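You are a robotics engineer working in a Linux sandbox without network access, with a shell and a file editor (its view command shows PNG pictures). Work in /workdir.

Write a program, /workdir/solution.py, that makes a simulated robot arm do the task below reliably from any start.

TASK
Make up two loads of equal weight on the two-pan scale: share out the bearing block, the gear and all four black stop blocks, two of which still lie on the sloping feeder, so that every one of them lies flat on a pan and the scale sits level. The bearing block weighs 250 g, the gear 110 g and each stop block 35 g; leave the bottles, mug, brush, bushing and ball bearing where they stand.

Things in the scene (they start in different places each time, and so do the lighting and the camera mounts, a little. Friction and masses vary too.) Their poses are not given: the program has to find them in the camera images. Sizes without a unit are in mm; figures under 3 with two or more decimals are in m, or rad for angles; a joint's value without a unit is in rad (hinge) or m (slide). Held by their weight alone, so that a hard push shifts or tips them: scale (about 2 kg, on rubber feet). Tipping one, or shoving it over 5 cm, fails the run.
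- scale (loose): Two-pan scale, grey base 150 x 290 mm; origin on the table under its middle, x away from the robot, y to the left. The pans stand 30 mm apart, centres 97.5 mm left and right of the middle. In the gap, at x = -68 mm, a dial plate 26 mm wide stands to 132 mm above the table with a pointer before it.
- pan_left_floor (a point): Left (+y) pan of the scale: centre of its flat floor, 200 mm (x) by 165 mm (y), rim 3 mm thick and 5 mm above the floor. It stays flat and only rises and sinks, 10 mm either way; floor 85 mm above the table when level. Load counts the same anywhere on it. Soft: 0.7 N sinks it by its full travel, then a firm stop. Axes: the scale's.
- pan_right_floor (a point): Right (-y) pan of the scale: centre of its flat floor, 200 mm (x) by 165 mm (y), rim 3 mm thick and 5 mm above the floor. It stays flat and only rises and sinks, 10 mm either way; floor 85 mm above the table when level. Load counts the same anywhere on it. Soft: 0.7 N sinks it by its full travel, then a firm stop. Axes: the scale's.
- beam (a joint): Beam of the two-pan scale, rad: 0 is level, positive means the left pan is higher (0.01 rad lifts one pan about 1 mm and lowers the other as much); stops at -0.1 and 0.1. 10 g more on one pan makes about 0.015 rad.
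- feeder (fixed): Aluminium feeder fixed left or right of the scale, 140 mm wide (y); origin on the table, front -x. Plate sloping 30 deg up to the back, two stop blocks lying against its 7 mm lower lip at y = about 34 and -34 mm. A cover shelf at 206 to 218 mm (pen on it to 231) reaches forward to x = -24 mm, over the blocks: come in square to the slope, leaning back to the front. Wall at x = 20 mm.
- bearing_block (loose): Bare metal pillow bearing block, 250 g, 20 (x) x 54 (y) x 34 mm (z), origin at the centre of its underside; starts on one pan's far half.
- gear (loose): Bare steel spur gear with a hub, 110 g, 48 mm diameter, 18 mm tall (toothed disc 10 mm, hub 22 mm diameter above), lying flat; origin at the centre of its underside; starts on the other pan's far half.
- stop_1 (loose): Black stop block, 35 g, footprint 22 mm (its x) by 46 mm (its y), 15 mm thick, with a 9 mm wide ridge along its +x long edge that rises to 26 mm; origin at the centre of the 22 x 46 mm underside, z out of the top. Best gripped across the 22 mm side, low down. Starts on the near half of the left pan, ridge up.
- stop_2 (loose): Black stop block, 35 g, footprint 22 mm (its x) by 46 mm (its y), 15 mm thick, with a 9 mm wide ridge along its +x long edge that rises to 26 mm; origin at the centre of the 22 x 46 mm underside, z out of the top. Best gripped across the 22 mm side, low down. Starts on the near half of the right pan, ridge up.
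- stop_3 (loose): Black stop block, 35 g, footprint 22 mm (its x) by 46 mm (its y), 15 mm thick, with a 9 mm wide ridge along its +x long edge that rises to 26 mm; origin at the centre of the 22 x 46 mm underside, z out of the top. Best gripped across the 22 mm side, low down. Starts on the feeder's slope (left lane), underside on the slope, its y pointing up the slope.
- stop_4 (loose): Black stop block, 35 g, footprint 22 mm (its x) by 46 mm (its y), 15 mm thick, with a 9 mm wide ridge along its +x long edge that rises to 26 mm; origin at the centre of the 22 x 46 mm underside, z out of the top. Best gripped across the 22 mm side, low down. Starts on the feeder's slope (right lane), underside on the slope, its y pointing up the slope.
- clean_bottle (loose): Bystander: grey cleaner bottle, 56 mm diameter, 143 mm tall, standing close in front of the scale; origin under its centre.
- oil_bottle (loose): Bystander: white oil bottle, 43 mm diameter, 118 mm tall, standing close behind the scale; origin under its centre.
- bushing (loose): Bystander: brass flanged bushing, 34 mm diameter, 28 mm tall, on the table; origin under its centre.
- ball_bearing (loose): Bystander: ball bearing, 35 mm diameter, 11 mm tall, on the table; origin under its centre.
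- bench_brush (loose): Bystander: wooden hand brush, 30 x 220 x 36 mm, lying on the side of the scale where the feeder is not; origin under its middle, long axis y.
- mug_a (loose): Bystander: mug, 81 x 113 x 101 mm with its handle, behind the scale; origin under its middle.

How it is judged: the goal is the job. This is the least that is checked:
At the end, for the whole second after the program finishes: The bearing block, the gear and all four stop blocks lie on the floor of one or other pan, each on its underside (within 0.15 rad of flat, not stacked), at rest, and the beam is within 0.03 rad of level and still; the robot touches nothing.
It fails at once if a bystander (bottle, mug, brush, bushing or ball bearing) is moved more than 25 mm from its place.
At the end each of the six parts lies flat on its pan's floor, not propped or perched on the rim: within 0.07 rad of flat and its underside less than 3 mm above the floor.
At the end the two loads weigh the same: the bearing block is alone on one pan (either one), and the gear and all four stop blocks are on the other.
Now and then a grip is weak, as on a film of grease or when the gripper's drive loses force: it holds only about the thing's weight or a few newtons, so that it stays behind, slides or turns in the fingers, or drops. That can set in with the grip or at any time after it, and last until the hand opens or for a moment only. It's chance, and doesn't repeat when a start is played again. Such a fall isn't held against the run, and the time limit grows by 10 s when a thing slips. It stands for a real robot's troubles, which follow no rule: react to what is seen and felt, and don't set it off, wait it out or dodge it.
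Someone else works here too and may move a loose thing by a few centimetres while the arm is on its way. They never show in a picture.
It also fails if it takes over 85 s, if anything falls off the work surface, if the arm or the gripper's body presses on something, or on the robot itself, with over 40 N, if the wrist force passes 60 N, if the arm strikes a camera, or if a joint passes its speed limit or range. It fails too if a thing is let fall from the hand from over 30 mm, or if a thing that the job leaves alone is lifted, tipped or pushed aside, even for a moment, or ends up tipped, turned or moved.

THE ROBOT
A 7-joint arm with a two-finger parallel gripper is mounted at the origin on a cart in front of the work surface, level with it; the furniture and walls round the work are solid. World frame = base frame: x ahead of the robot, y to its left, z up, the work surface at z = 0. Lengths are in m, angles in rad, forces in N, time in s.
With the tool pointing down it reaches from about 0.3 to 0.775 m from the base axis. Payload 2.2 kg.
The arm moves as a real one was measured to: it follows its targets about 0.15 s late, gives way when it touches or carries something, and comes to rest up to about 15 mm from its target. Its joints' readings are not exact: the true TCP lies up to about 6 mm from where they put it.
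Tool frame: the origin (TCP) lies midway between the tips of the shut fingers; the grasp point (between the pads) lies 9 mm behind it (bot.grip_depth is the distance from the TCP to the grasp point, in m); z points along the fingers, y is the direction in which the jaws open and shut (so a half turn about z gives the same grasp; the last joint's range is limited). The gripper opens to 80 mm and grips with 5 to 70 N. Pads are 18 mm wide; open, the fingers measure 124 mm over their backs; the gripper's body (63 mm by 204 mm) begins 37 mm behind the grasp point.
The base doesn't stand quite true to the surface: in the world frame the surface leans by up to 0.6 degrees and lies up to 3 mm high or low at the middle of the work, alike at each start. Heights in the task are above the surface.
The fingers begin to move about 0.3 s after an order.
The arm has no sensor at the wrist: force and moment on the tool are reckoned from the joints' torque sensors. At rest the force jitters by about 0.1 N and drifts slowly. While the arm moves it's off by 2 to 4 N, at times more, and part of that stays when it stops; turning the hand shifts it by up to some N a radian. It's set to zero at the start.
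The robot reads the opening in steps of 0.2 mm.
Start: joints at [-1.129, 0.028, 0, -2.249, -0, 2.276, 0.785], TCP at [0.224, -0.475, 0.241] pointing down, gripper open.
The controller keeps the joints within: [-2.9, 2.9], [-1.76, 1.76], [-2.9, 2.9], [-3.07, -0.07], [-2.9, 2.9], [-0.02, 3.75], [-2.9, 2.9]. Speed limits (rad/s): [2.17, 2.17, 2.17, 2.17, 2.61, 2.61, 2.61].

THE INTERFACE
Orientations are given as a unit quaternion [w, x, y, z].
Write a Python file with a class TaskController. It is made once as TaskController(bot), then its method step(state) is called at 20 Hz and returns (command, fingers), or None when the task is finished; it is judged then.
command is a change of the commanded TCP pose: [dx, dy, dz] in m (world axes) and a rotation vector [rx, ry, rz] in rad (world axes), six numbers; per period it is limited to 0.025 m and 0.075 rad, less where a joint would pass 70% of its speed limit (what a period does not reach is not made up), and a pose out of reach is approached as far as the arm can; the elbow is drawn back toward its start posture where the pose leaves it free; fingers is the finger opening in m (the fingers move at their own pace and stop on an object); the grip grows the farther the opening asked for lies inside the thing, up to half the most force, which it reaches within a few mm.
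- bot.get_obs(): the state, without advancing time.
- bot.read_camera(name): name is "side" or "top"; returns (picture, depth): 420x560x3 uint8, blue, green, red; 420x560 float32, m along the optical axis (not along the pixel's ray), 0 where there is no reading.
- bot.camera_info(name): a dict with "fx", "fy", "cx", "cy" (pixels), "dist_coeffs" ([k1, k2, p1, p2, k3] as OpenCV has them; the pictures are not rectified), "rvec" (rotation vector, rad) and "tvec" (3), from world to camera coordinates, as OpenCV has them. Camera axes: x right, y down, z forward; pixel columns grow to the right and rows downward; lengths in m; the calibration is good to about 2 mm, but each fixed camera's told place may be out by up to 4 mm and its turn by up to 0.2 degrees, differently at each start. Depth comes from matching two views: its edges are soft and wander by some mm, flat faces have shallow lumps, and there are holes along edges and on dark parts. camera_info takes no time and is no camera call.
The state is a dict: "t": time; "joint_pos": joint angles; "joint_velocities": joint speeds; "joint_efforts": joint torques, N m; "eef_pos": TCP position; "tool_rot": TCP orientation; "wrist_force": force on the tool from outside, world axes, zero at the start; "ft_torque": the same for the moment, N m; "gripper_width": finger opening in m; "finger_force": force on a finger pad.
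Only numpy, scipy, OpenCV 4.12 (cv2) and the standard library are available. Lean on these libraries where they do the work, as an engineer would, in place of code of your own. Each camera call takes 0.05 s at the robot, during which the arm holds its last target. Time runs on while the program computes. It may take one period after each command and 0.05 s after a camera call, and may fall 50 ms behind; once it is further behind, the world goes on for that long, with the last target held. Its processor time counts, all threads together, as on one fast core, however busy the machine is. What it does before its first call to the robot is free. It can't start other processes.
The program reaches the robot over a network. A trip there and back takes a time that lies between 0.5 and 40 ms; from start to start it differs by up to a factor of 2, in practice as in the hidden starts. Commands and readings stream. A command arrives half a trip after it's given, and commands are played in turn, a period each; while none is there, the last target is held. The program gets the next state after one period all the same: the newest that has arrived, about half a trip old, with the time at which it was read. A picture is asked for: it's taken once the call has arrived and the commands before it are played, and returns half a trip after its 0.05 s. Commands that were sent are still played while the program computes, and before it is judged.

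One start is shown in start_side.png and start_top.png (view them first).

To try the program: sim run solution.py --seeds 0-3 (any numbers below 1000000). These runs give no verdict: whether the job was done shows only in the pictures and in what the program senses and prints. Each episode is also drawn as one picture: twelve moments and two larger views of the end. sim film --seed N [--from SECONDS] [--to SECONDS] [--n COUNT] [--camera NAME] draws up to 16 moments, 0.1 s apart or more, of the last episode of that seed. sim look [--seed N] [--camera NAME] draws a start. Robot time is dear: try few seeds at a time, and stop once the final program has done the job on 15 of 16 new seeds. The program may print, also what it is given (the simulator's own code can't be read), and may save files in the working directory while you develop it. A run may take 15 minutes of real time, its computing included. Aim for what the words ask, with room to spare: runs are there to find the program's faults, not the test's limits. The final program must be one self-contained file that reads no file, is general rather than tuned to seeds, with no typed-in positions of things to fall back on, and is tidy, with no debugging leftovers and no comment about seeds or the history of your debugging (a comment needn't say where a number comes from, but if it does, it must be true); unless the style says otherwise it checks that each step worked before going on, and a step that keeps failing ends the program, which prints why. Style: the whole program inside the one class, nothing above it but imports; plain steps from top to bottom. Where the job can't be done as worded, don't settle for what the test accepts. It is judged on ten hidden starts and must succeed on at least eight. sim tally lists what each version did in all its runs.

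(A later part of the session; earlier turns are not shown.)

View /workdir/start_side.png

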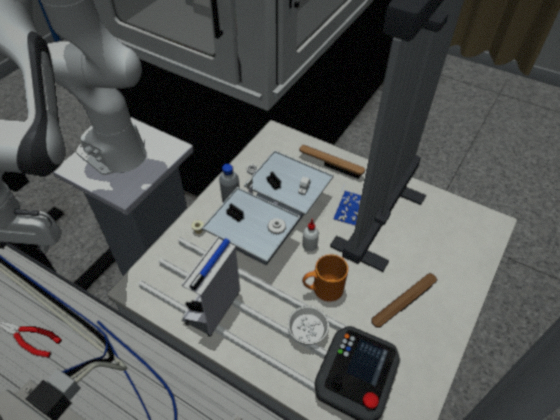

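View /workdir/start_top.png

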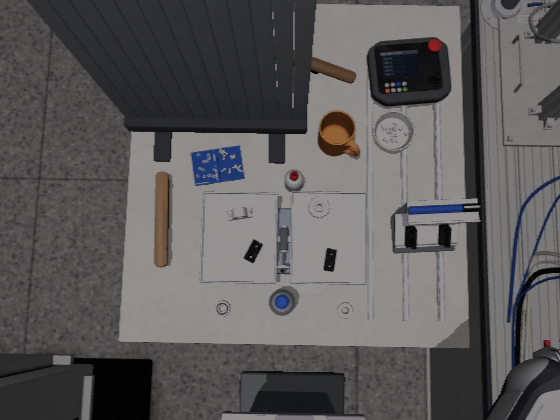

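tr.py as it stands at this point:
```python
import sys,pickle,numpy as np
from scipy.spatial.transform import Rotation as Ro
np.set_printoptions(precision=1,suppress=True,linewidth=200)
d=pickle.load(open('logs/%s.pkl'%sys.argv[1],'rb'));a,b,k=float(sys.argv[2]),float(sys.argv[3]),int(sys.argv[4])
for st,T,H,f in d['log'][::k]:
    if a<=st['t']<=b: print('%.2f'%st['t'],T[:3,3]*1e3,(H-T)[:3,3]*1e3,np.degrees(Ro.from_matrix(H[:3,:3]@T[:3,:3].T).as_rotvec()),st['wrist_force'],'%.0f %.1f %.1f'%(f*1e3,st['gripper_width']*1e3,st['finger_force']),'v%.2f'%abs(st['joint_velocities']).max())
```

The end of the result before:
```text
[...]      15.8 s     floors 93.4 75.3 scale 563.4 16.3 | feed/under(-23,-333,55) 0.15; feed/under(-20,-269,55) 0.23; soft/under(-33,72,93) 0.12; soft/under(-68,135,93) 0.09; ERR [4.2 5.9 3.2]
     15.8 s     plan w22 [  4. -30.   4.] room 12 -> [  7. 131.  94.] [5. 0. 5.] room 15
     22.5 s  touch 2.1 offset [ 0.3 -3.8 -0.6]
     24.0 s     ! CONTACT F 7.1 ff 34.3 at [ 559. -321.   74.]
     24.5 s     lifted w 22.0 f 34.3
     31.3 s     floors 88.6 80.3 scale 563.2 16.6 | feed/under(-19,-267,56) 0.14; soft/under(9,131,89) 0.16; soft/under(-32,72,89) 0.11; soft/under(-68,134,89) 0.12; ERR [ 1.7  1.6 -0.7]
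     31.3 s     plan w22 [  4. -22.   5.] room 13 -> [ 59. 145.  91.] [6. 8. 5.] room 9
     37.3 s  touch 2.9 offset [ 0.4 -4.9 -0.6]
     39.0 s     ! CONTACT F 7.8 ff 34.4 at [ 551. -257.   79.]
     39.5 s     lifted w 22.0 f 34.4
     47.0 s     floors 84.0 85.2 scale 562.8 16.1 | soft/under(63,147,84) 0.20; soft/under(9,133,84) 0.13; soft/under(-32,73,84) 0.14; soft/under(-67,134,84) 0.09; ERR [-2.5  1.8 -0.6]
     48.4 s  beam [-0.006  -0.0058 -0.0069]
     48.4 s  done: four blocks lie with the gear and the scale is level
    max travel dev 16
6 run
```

```bash
cd /workdir; python3 tr.py 051605 37.4 40.4 2; echo; python3 tr.py 134088 37 45 2;  sim film --seed 11 --from 40 --to 44.5 --n 12 --camera side
```

```text
37.41 [591.5 290.5  63.1] [-2.2  2.2  5.5] [-0.1 -0.5  0.3] [-1.5 -1.2  1.3] 54 54.0 0.0 v0.10
37.51 [592.5 290.2  61.4] [-2.3  1.8  5.3] [ 0.1 -0.5  0.1] [-1.1 -0.9  0.7] 54 54.0 0.0 v0.09
37.61 [593.5 289.9  59.7] [-2.5  1.7  5.1] [ 0.2 -0.5 -0.2] [-1.  -1.2  1. ] 54 54.0 0.0 v0.09
37.71 [594.5 289.7  58. ] [-2.7  1.8  5. ] [ 0.3 -0.5 -0.4] [-1.  -0.7  1. ] 54 54.0 0.0 v0.09
37.81 [592.9 290.1  60.8] [-0.8  1.4  1.7] [ 0.4 -0.5 -0.5] [-9.  -4.5  6.9] 54 54.0 4.4 v0.07
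37.91 [591.1 290.6  63.9] [ 0.8  0.8 -1.4] [ 0.4 -0.5 -0.7] [-7.2 -1.8  5.7] 54 54.0 3.8 v0.08
38.01 [591.1 290.6  63.9] [ 0.6  0.5 -1.4] [ 0.3 -0.5 -0.9] [-1.9  2.5  3.1] 54 54.0 1.6 v0.12
38.11 [591.1 290.6  63.9] [ 0.5 -0.  -1.3] [ 0.1 -0.5 -1. ] [-2.8  2.3  2.5] 54 54.0 1.5 v0.10
38.21 [591.1 290.6  63.9] [ 0.6 -0.5 -1. ] [-0.1 -0.4 -1.1] [-3.8  1.7  1.7] 0 54.0 1.3 v0.09
38.31 [591.1 290.6  63.9] [ 1.  -1.  -0.7] [-0.2 -0.3 -1. ] [-4.5  1.6  1.6] 0 54.0 1.3 v0.12
38.41 [591.1 290.6  63.9] [ 1.6 -1.6 -0.2] [-0.4 -0.3 -0.9] [-4.4  0.9  2. ] 0 54.0 1.1 v0.08
38.51 [591.1 290.6  63.9] [ 2.4 -2.4  0.5] [-0.5 -0.3 -1. ] [-3.6  0.5  1.4] 0 54.0 0.7 v0.08
38.61 [591.1 290.6  63.9] [ 3.5 -3.8  1.3] [-0.7 -0.4 -1.2] [-1.2 -0.5 -0.6] 0 50.0 0.0 v0.10
38.71 [591.1 290.6  63.9] [ 4.7 -5.3  2.1] [-0.8 -0.5 -1.3] [-1.1 -0.1 -0.3] 0 40.7 0.1 v0.07
38.81 [591.1 290.6  63.9] [ 5.1 -5.4  2.8] [-0.9 -0.5 -1.4] [-1.7 -0.   0. ] 0 30.9 0.0 v0.07
38.91 [591.1 290.6  63.9] [ 5.2 -4.9  3.3] [-0.9 -0.6 -1.4] [-2.2 -0.6  1.1] 0 23.1 32.2 v0.08
39.01 [591.1 290.6  63.9] [ 5.2 -4.6  3.3] [-1.  -0.6 -1.5] [-2.3 -0.9  1.4] 0 23.1 32.2 v0.07
39.11 [591.1 290.6  63.9] [ 5.2 -4.6  3.3] [-1.1 -0.6 -1.5] [-2.8 -0.7  2. ] 0 23.1 32.2 v0.07
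39.21 [590.1 290.8  65.7] [ 6.3 -4.8  1.6] [-1.2 -0.6 -1.5] [-2.8 -0.6  2. ] 0 23.1 32.2 v0.07
39.31 [587.4 291.5  70.5] [ 9.1 -5.6 -3.2] [-1.3 -0.6 -1.6] [-2.2 -0.8  3.3] 0 23.1 32.2 v0.06
39.41 [583.3 292.6  77.6] [ 12.4  -7.  -10.7] [-1.4 -0.5 -1.5] [1.7 0.3 5. ] 0 23.1 32.3 v0.07
39.51 [578.3 293.9  86.5] [ 17.2  -8.  -19.4] [-1.4 -0.5 -1.3] [ 2.8 -0.   3.6] 0 23.1 32.2 v0.07
39.61 [572.6 295.4  96.5] [ 21.7  -8.7 -27.7] [-1.4 -0.5 -1.1] [ 4.2 -1.3  1.2] 0 23.1 32.2 v0.09
39.71 [566.8 296.9 106.8] [ 24.2  -7.7 -32.6] [-1.2 -0.5 -0.8] [0.1 0.1 0.3] 0 23.1 32.2 v0.23
39.81 [561.1 298.4 116.8] [ 20.9  -4.1 -35.8] [-0.7 -0.2 -0.4] [-2.5 -0.4 -1.5] 0 23.1 32.2 v0.33
39.91 [555.9 299.7 125.9] [ 16.8   0.4 -35.3] [-0.1 -0.1  0.1] [-1.3  0.8 -1. ] 0 23.1 32.2 v0.36
40.01 [551.7 300.8 133.4] [ 14.5   2.3 -31.4] [ 0.5 -0.1  0.4] [-1.2  0.4  0.3] 0 23.1 32.2 v0.36
40.11 [548.8 301.5 138.5] [ 13.1   0.2 -25.8] [ 0.8 -0.2  0.4] [-3.8 -0.6  0.6] 0 23.1 32.2 v0.33
40.21 [547.5 301.9 140.8] [ 10.4  -1.8 -19.2] [ 0.9 -0.1  0.4] [-2.6  0.1  0.1] 0 23.1 32.2 v0.27
40.31 [546.9 300.7 140.8] [  7.   -1.1 -13.1] [ 0.8 -0.2  0.3] [-2.7 -1.  -0.7] 0 23.1 32.2 v0.18

37.02 [ 491.9 -260.7  142.7] [ 0.2 -0.2 -4.9] [-0.7 -0.6  2.4] [-0.5 -1.  -1.3] 0 22.2 34.0 v0.11
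37.12 [ 492.4 -257.6  142.7] [-1.  -4.3 -5.1] [-1.  -1.   3.9] [-0.6  0.3 -1. ] 0 22.2 34.0 v0.20
37.22 [ 492.9 -253.6  142.7] [ -2.1 -10.7  -4.2] [-1.5 -1.5  5.4] [-0.3 -0.1 -0.5] 0 22.2 34.0 v0.35
37.32 [ 493.5 -248.9  142.7] [ -2.6 -15.1  -3.5] [-1.8 -1.9  6.9] [-0.8 -1.   0.9] 0 22.2 34.0 v0.56
37.42 [ 494.2 -243.6  142.8] [ -2.5 -16.8  -3.1] [-2.1 -2.2  8.5] [-0.1  0.2 -0.2] 0 22.2 34.0 v0.77
37.52 [ 495.  -238.   142.8] [ -1.7 -16.1  -2.9] [-2.4 -2.2  9.7] [-1.6 -1.4 -0. ] 0 22.2 34.0 v0.97
37.62 [ 495.7 -232.7  142.9] [ -0.7 -14.   -2.5] [-2.6 -2.1 10.1] [0.3 0.4 1.7] 0 22.2 34.0 v1.16
37.72 [ 496.3 -227.9  142.9] [  0.1 -11.7  -2. ] [-2.7 -1.7 10.2] [-0.8 -0.7 -0.5] 0 22.2 34.0 v1.26
37.82 [ 496.9 -223.5  142.9] [  0.3 -10.3  -1.5] [-2.7 -1.3  9.9] [-0.4 -1.1  1.6] 0 22.2 34.0 v1.25
37.92 [ 497.5 -219.3  143. ] [ -0.2 -10.   -1.2] [-2.6 -1.1  9.4] [-0.9 -1.8  0.5] 0 22.2 34.0 v1.21
38.02 [ 498.  -215.3  143. ] [ -0.8 -10.1  -1. ] [-2.4 -0.8  9. ] [-1.7  0.3 -0.7] 0 22.2 34.0 v1.18
38.12 [ 498.5 -211.5  143. ] [ -1.3 -10.3  -0.9] [-2.2 -0.7  8.5] [-1.2 -0.7  0.7] 0 22.2 34.0 v1.16
38.22 [ 499.  -207.7  143.1] [ -1.6 -10.2  -0.9] [-2.1 -0.6  8.2] [-1.7 -0.2  0.3] 0 22.2 34.0 v1.14
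38.32 [ 499.5 -204.1  143.1] [ -1.7 -10.   -0.8] [-1.9 -0.5  7.9] [-0.3 -0.3  0.1] 0 22.2 34.0 v1.13
38.42 [ 500.  -200.4  143.1] [-1.8 -9.8 -0.7] [-1.9 -0.5  7.6] [-0.7 -1.1  0.3] 0 22.2 34.0 v1.12
38.52 [ 500.5 -196.8  143.1] [-1.9 -9.7 -0.7] [-1.8 -0.5  7.5] [-1.3 -0.4  0.3] 0 22.2 34.0 v1.10
38.62 [ 501.  -193.2  143.2] [-2.  -9.7 -0.6] [-1.9 -0.5  7.4] [-0.1 -1.7  0.5] 0 22.2 34.0 v1.07
38.72 [ 501.5 -189.5  143.2] [-2.3 -8.9 -1.2] [-1.9 -0.5  7.3] [-0.8 -1.   0.5] 0 22.2 34.0 v1.02
38.82 [ 502.  -185.8  143.2] [-3.1 -6.6 -3.2] [-1.8 -0.6  7.5] [-0.   0.2  0.7] 0 22.2 34.0 v0.94
38.92 [ 502.5 -182.   143.2] [-4.  -4.2 -5.4] [-1.6 -0.6  7.7] [-1.6 -0.1  1.6] 0 22.2 34.0 v0.93
39.02 [ 503.  -178.   143.3] [-3.8 -4.3 -6. ] [-1.5 -0.8  7.9] [-0.6 -0.5  0.2] 0 22.2 34.0 v0.95
39.12 [ 503.5 -173.9  143.3] [-3.9 -5.4 -5.5] [-1.5 -1.   8. ] [-0.1 -0.   1. ] 0 22.2 34.0 v0.98
39.22 [ 504.1 -169.8  143.3] [-4.  -6.2 -4.5] [-1.5 -1.3  8.1] [-0.4 -0.5  0.7] 0 22.2 34.0 v1.00
39.32 [ 504.7 -165.4  143.4] [-3.5 -6.5 -2.7] [-1.6 -1.7  8.1] [-1.5  0.7  0.7] 0 22.2 34.0 v1.01
39.42 [ 505.3 -161.   143.4] [-1.2 -7.   0.9] [-1.8 -2.3  8.2] [-3.  -0.5 -0.5] 0 22.2 34.0 v1.01
39.52 [ 505.9 -156.5  143.4] [ 1.2 -7.6  4.2] [-1.9 -2.7  8.2] [-0.1 -1.5  0.3] 0 22.2 34.0 v0.98
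39.62 [ 506.4 -152.1  143.5] [ 1.6 -7.7  4.9] [-1.8 -2.7  8. ] [-1.3 -1.   0.7] 0 22.2 34.0 v0.96
39.72 [ 506.9 -148.6  143.5] [ 1.  -6.7  4.1] [-1.5 -2.5  7.1] [-2.2 -0.1  0.3] 0 22.2 34.0 v0.92
39.82 [ 507.3 -146.   143.5] [ 0.5 -4.8  3.5] [-1.1 -2.1  5.6] [-1.4 -0.   0.1] 0 22.2 34.0 v0.81
39.92 [ 507.5 -144.4  143.5] [ 0.3 -2.6  3.2] [-0.6 -1.6  3.8] [-1.9 -1.   0.6] 0 22.2 34.0 v0.65
40.02 [ 507.6 -143.9  143.5] [ 0.  -0.6  3. ] [ 0.  -1.1  1.7] [-0.3  0.1 -0.5] 0 22.2 34.0 v0.48
40.12 [ 507.6 -143.9  143.5] [-0.4  1.   2.7] [ 0.5 -0.6  0. ] [-0.9 -0.2  0. ] 0 22.2 34.0 v0.30
40.22 [ 507.6 -143.9  143.5] [-1.   1.4  2.3] [ 0.7 -0.3 -1. ] [-1.2  0.2 -0.7] 0 22.2 34.0 v0.15
40.32 [ 507.8 -143.9  142.2] [-1.8  1.8  3.3] [ 0.7 -0.1 -1.3] [-1.   0.1 -0.9] 0 22.2 34.0 v0.09
40.42 [ 508.5 -144.   138.4] [-2.7  2.   6.8] [ 0.6  0.  -1.4] [-1.4  0.4 -0.1] 0 22.2 34.0 v0.05
40.52 [ 509.4 -144.1  132.9] [-3.6  1.5 11.8] [ 0.5  0.1 -1.4] [-1.2  1.2 -0.9] 0 22.2 34.0 v0.04
40.62 [ 510.6 -144.2  126.2] [-3.  -0.2 18.4] [ 0.5 -0.1 -1.5] [0.1 0.4 1.1] 0 22.2 34.0 v0.09
40.72 [ 511.9 -144.4  118.9] [-3.  -0.9 22.6] [ 0.4 -0.1 -1.6] [-1.6  0.2  1. ] 0 22.2 34.0 v0.14
40.82 [ 513.1 -144.5  111.6] [-3.7 -0.6 23.1] [ 0.3 -0.  -1.5] [-0.4 -1.   0.9] 0 22.2 34.0 v0.21
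40.92 [ 514.3 -144.7  104.9] [-4.  -0.2 21.5] [ 0.1  0.1 -1.4] [-0.6 -0.2  1.4] 0 22.2 34.0 v0.24
41.02 [ 515.3 -144.8   99.4] [-3.7 -0.1 18.8] [-0.   0.2 -1.3] [-0.9 -0.4  0.9] 0 22.2 34.0 v0.23
41.12 [ 515.9 -144.9   95.7] [-2.8 -0.4 15.3] [-0.2  0.2 -1.1] [-0.1 -0.9  1.6] 0 22.2 34.0 v0.20
41.22 [ 516.2 -144.9   94.3] [-1.6 -0.9 10.7] [-0.2  0.2 -0.9] [-0.6 -1.5 -0.7] 0 22.2 34.0 v0.16
41.32 [ 516.2 -144.9   94.3] [-0.3 -0.6  6.4] [-0.2  0.2 -0.8] [ 0.  -1.2  1.2] 0 22.2 34.0 v0.11
41.42 [ 516.2 -144.9   94.3] [ 0.7 -0.7  4.2] [-0.2  0.2 -0.6] [-0.5 -0.6  0.8] 0 22.2 34.0 v0.06
41.52 [ 516.2 -144.9   94.3] [ 0.9 -0.7  3.7] [-0.2  0.1 -0.3] [-1.1 -0.9  0.7] 0 22.2 34.0 v0.06
41.62 [ 516.2 -144.9   94.3] [ 0.9 -0.6  3.7] [-0.2  0.1 -0. ] [-1.  -0.8  1. ] 0 22.2 34.0 v0.05
41.72 [ 516.2 -144.9   94.3] [ 0.9 -0.4  3.5] [-0.1  0.1  0.1] [-0.7 -0.8  0.6] 0 22.2 34.0 v0.05
41.82 [ 516.2 -144.9   94.3] [ 0.6 -0.2  2.8] [-0.   0.2  0.1] [-0.6 -0.5  1.3] 0 22.2 34.0 v0.05
41.92 [ 516.2 -144.9   94.3] [ 0.1 -0.1  1.5] [0.1 0.3 0. ] [-0.6 -0.4  2.4] 34 22.2 34.0 v0.04
42.02 [ 516.2 -144.9   94.3] [-0.2 -0.2  0.3] [0.1 0.3 0. ] [-0.8  0.1  2. ] 34 22.2 34.0 v0.03
42.12 [ 516.2 -144.9   94.3] [-0.3 -0.2 -0.6] [ 0.2  0.3 -0. ] [-0.9  0.4  1. ] 34 22.2 34.0 v0.03
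42.22 [ 516.2 -144.9   94.3] [-0.4 -0.2 -0.9] [ 0.2  0.3 -0. ] [-0.7  0.3  1.6] 34 22.2 34.0 v0.02
42.32 [ 516.2 -144.9   94.3] [-0.4 -0.3 -0.9] [ 0.2  0.3 -0.1] [-0.5  0.   1.6] 34 26.9 0.0 v0.02
42.42 [ 516.2 -144.9   94.3] [-0.4 -0.4 -0.9] [ 0.3  0.3 -0.1] [-0.6  0.2  1.8] 34 33.0 0.0 v0.03
42.52 [ 516.2 -144.9   94.3] [-0.4 -0.4 -0.9] [ 0.3  0.3 -0.1] [-0.4  0.1  1.4] 34 33.9 0.0 v0.03
42.62 [ 516.1 -144.9   94.8] [-0.3 -0.3 -1.5] [ 0.4  0.3 -0.1] [-0.4 -0.   1.6] 34 34.0 0.0 v0.03
42.72 [ 515.4 -144.8   98.5] [ 0.3 -0.3 -5.2] [ 0.4  0.3 -0.1] [-0.6  0.1  1.6] 34 34.0 0.0 v0.02
42.82 [ 514.3 -144.7  104.9] [  1.2  -0.5 -11.8] [ 0.4  0.3 -0. ] [ 0.3 -0.7  2. ] 34 34.0 0.0 v0.03
42.92 [ 512.9 -144.5  113.1] [  0.1   0.1 -21.7] [0.4 0.6 0.1] [0.4 0.3 1.4] 34 34.0 0.4 v0.05
43.02 [ 511.4 -144.3  121.9] [  0.8   0.5 -29.8] [0.3 0.7 0.4] [-0.8  0.6  0.3] 34 34.0 0.0 v0.09
43.12 [ 509.9 -144.1  130.3] [  2.9   0.5 -32.3] [0.3 0.5 0.5] [-0.8 -0.4 -0.5] 34 34.0 0.0 v0.21
43.22 [ 508.6 -144.   137.4] [  4.6   0.5 -29.4] [0.3 0.3 0.5] [-1.  -1.3 -0.5] 34 34.0 0.0 v0.29
43.32 [ 507.8 -143.9  142.2] [  4.5   0.6 -23.2] [0.3 0.3 0.5] [-0.1 -1.1  2. ] 34 34.0 0.0 v0.30
43.42 [ 507.6 -143.9  143.5] [  2.6   0.9 -15.4] [0.4 0.2 0.5] [-0.4 -1.2  0.3] 34 34.0 0.0 v0.25
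43.52 [ 506.8 -143.9  144. ] [ 1.1  1.3 -9.8] [ 0.4  0.2 -0.1] [-0.2 -1.3  0.7] 34 34.0 0.0 v0.15
43.62 [ 504.5 -143.9  145.2] [ 1.5  1.2 -8.7] [ 0.5  0.1 -1.5] [-1.5 -1.7  0.5] 34 34.0 0.0 v0.05
43.72 [ 500.9 -143.9  147.2] [  3.9   1.4 -11. ] [ 0.5  0.  -3.3] [-1.3 -1.  -0.1] 34 34.0 0.0 v0.08
43.82 [ 496.1 -143.9  149.8] [  7.7   1.8 -14.2] [ 0.6 -0.1 -5.6] [-0.5  0.3  0.8] 34 34.0 0.0 v0.18
43.92 [ 490.2 -143.9  153. ] [ 11.8   1.2 -16.8] [ 0.7 -0.3 -7.8] [-0.8 -0.1  0.9] 34 34.0 0.0 v0.35
44.02 [ 483.4 -143.9  156.8] [ 15.1  -0.3 -17.8] [ 0.8 -0.4 -9.8] [-1.   0.  -0.3] 34 34.0 0.0 v0.52
44.12 [ 475.8 -143.9  161. ] [ 17.8  -1.5 -17.6] [  0.8  -0.5 -11.5] [-0.3  0.3  0.5] 34 34.0 0.0 v0.65
44.22 [ 467.5 -143.9  165.5] [ 19.8  -2.  -16.9] [  0.8  -0.6 -12.8] [-0.7 -1.2  1.1] 34 34.0 0.0 v0.75
44.32 [ 459.1 -143.9  170.1] [ 20.9  -2.  -16.1] [  0.8  -0.6 -13.7] [-1.1 -1.4  1.1] 34 34.0 0.0 v0.84
44.42 [ 450.6 -143.9  174.8] [ 21.5  -1.9 -15.4] [  0.7  -0.7 -14.2] [-1.  -1.4 -0.1] 34 34.0 0.0 v0.90
44.52 [ 441.9 -143.9  179.6] [ 21.9  -1.8 -14.9] [  0.7  -0.7 -14.6] [-1.3  0.2  0.8] 34 34.0 0.0 v0.93
44.62 [ 433.  -143.9  184.4] [ 22.4  -1.2 -14.6] [  0.7  -0.8 -14.8] [ 0.3 -0.6  0.6] 34 34.0 0.0 v0.97
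44.72 [ 424.  -143.9  189.4] [ 23.   -0.6 -14.3] [  0.7  -0.8 -15. ] [2.1 0.1 0.4] 34 34.0 0.0 v0.98
44.82 [ 414.7 -143.9  194.5] [ 23.3  -0.8 -14.1] [  0.9  -0.9 -15.2] [ 0.8 -1.1 -1.2] 34 34.0 0.0 v1.05
44.92 [ 405.3 -143.9  199.7] [ 23.8  -0.7 -13.9] [  1.   -1.  -15.3] [-0.6 -1.6  0.6] 34 34.0 0.0 v1.03
picture: /workdir/pics/part_0_11.png
```

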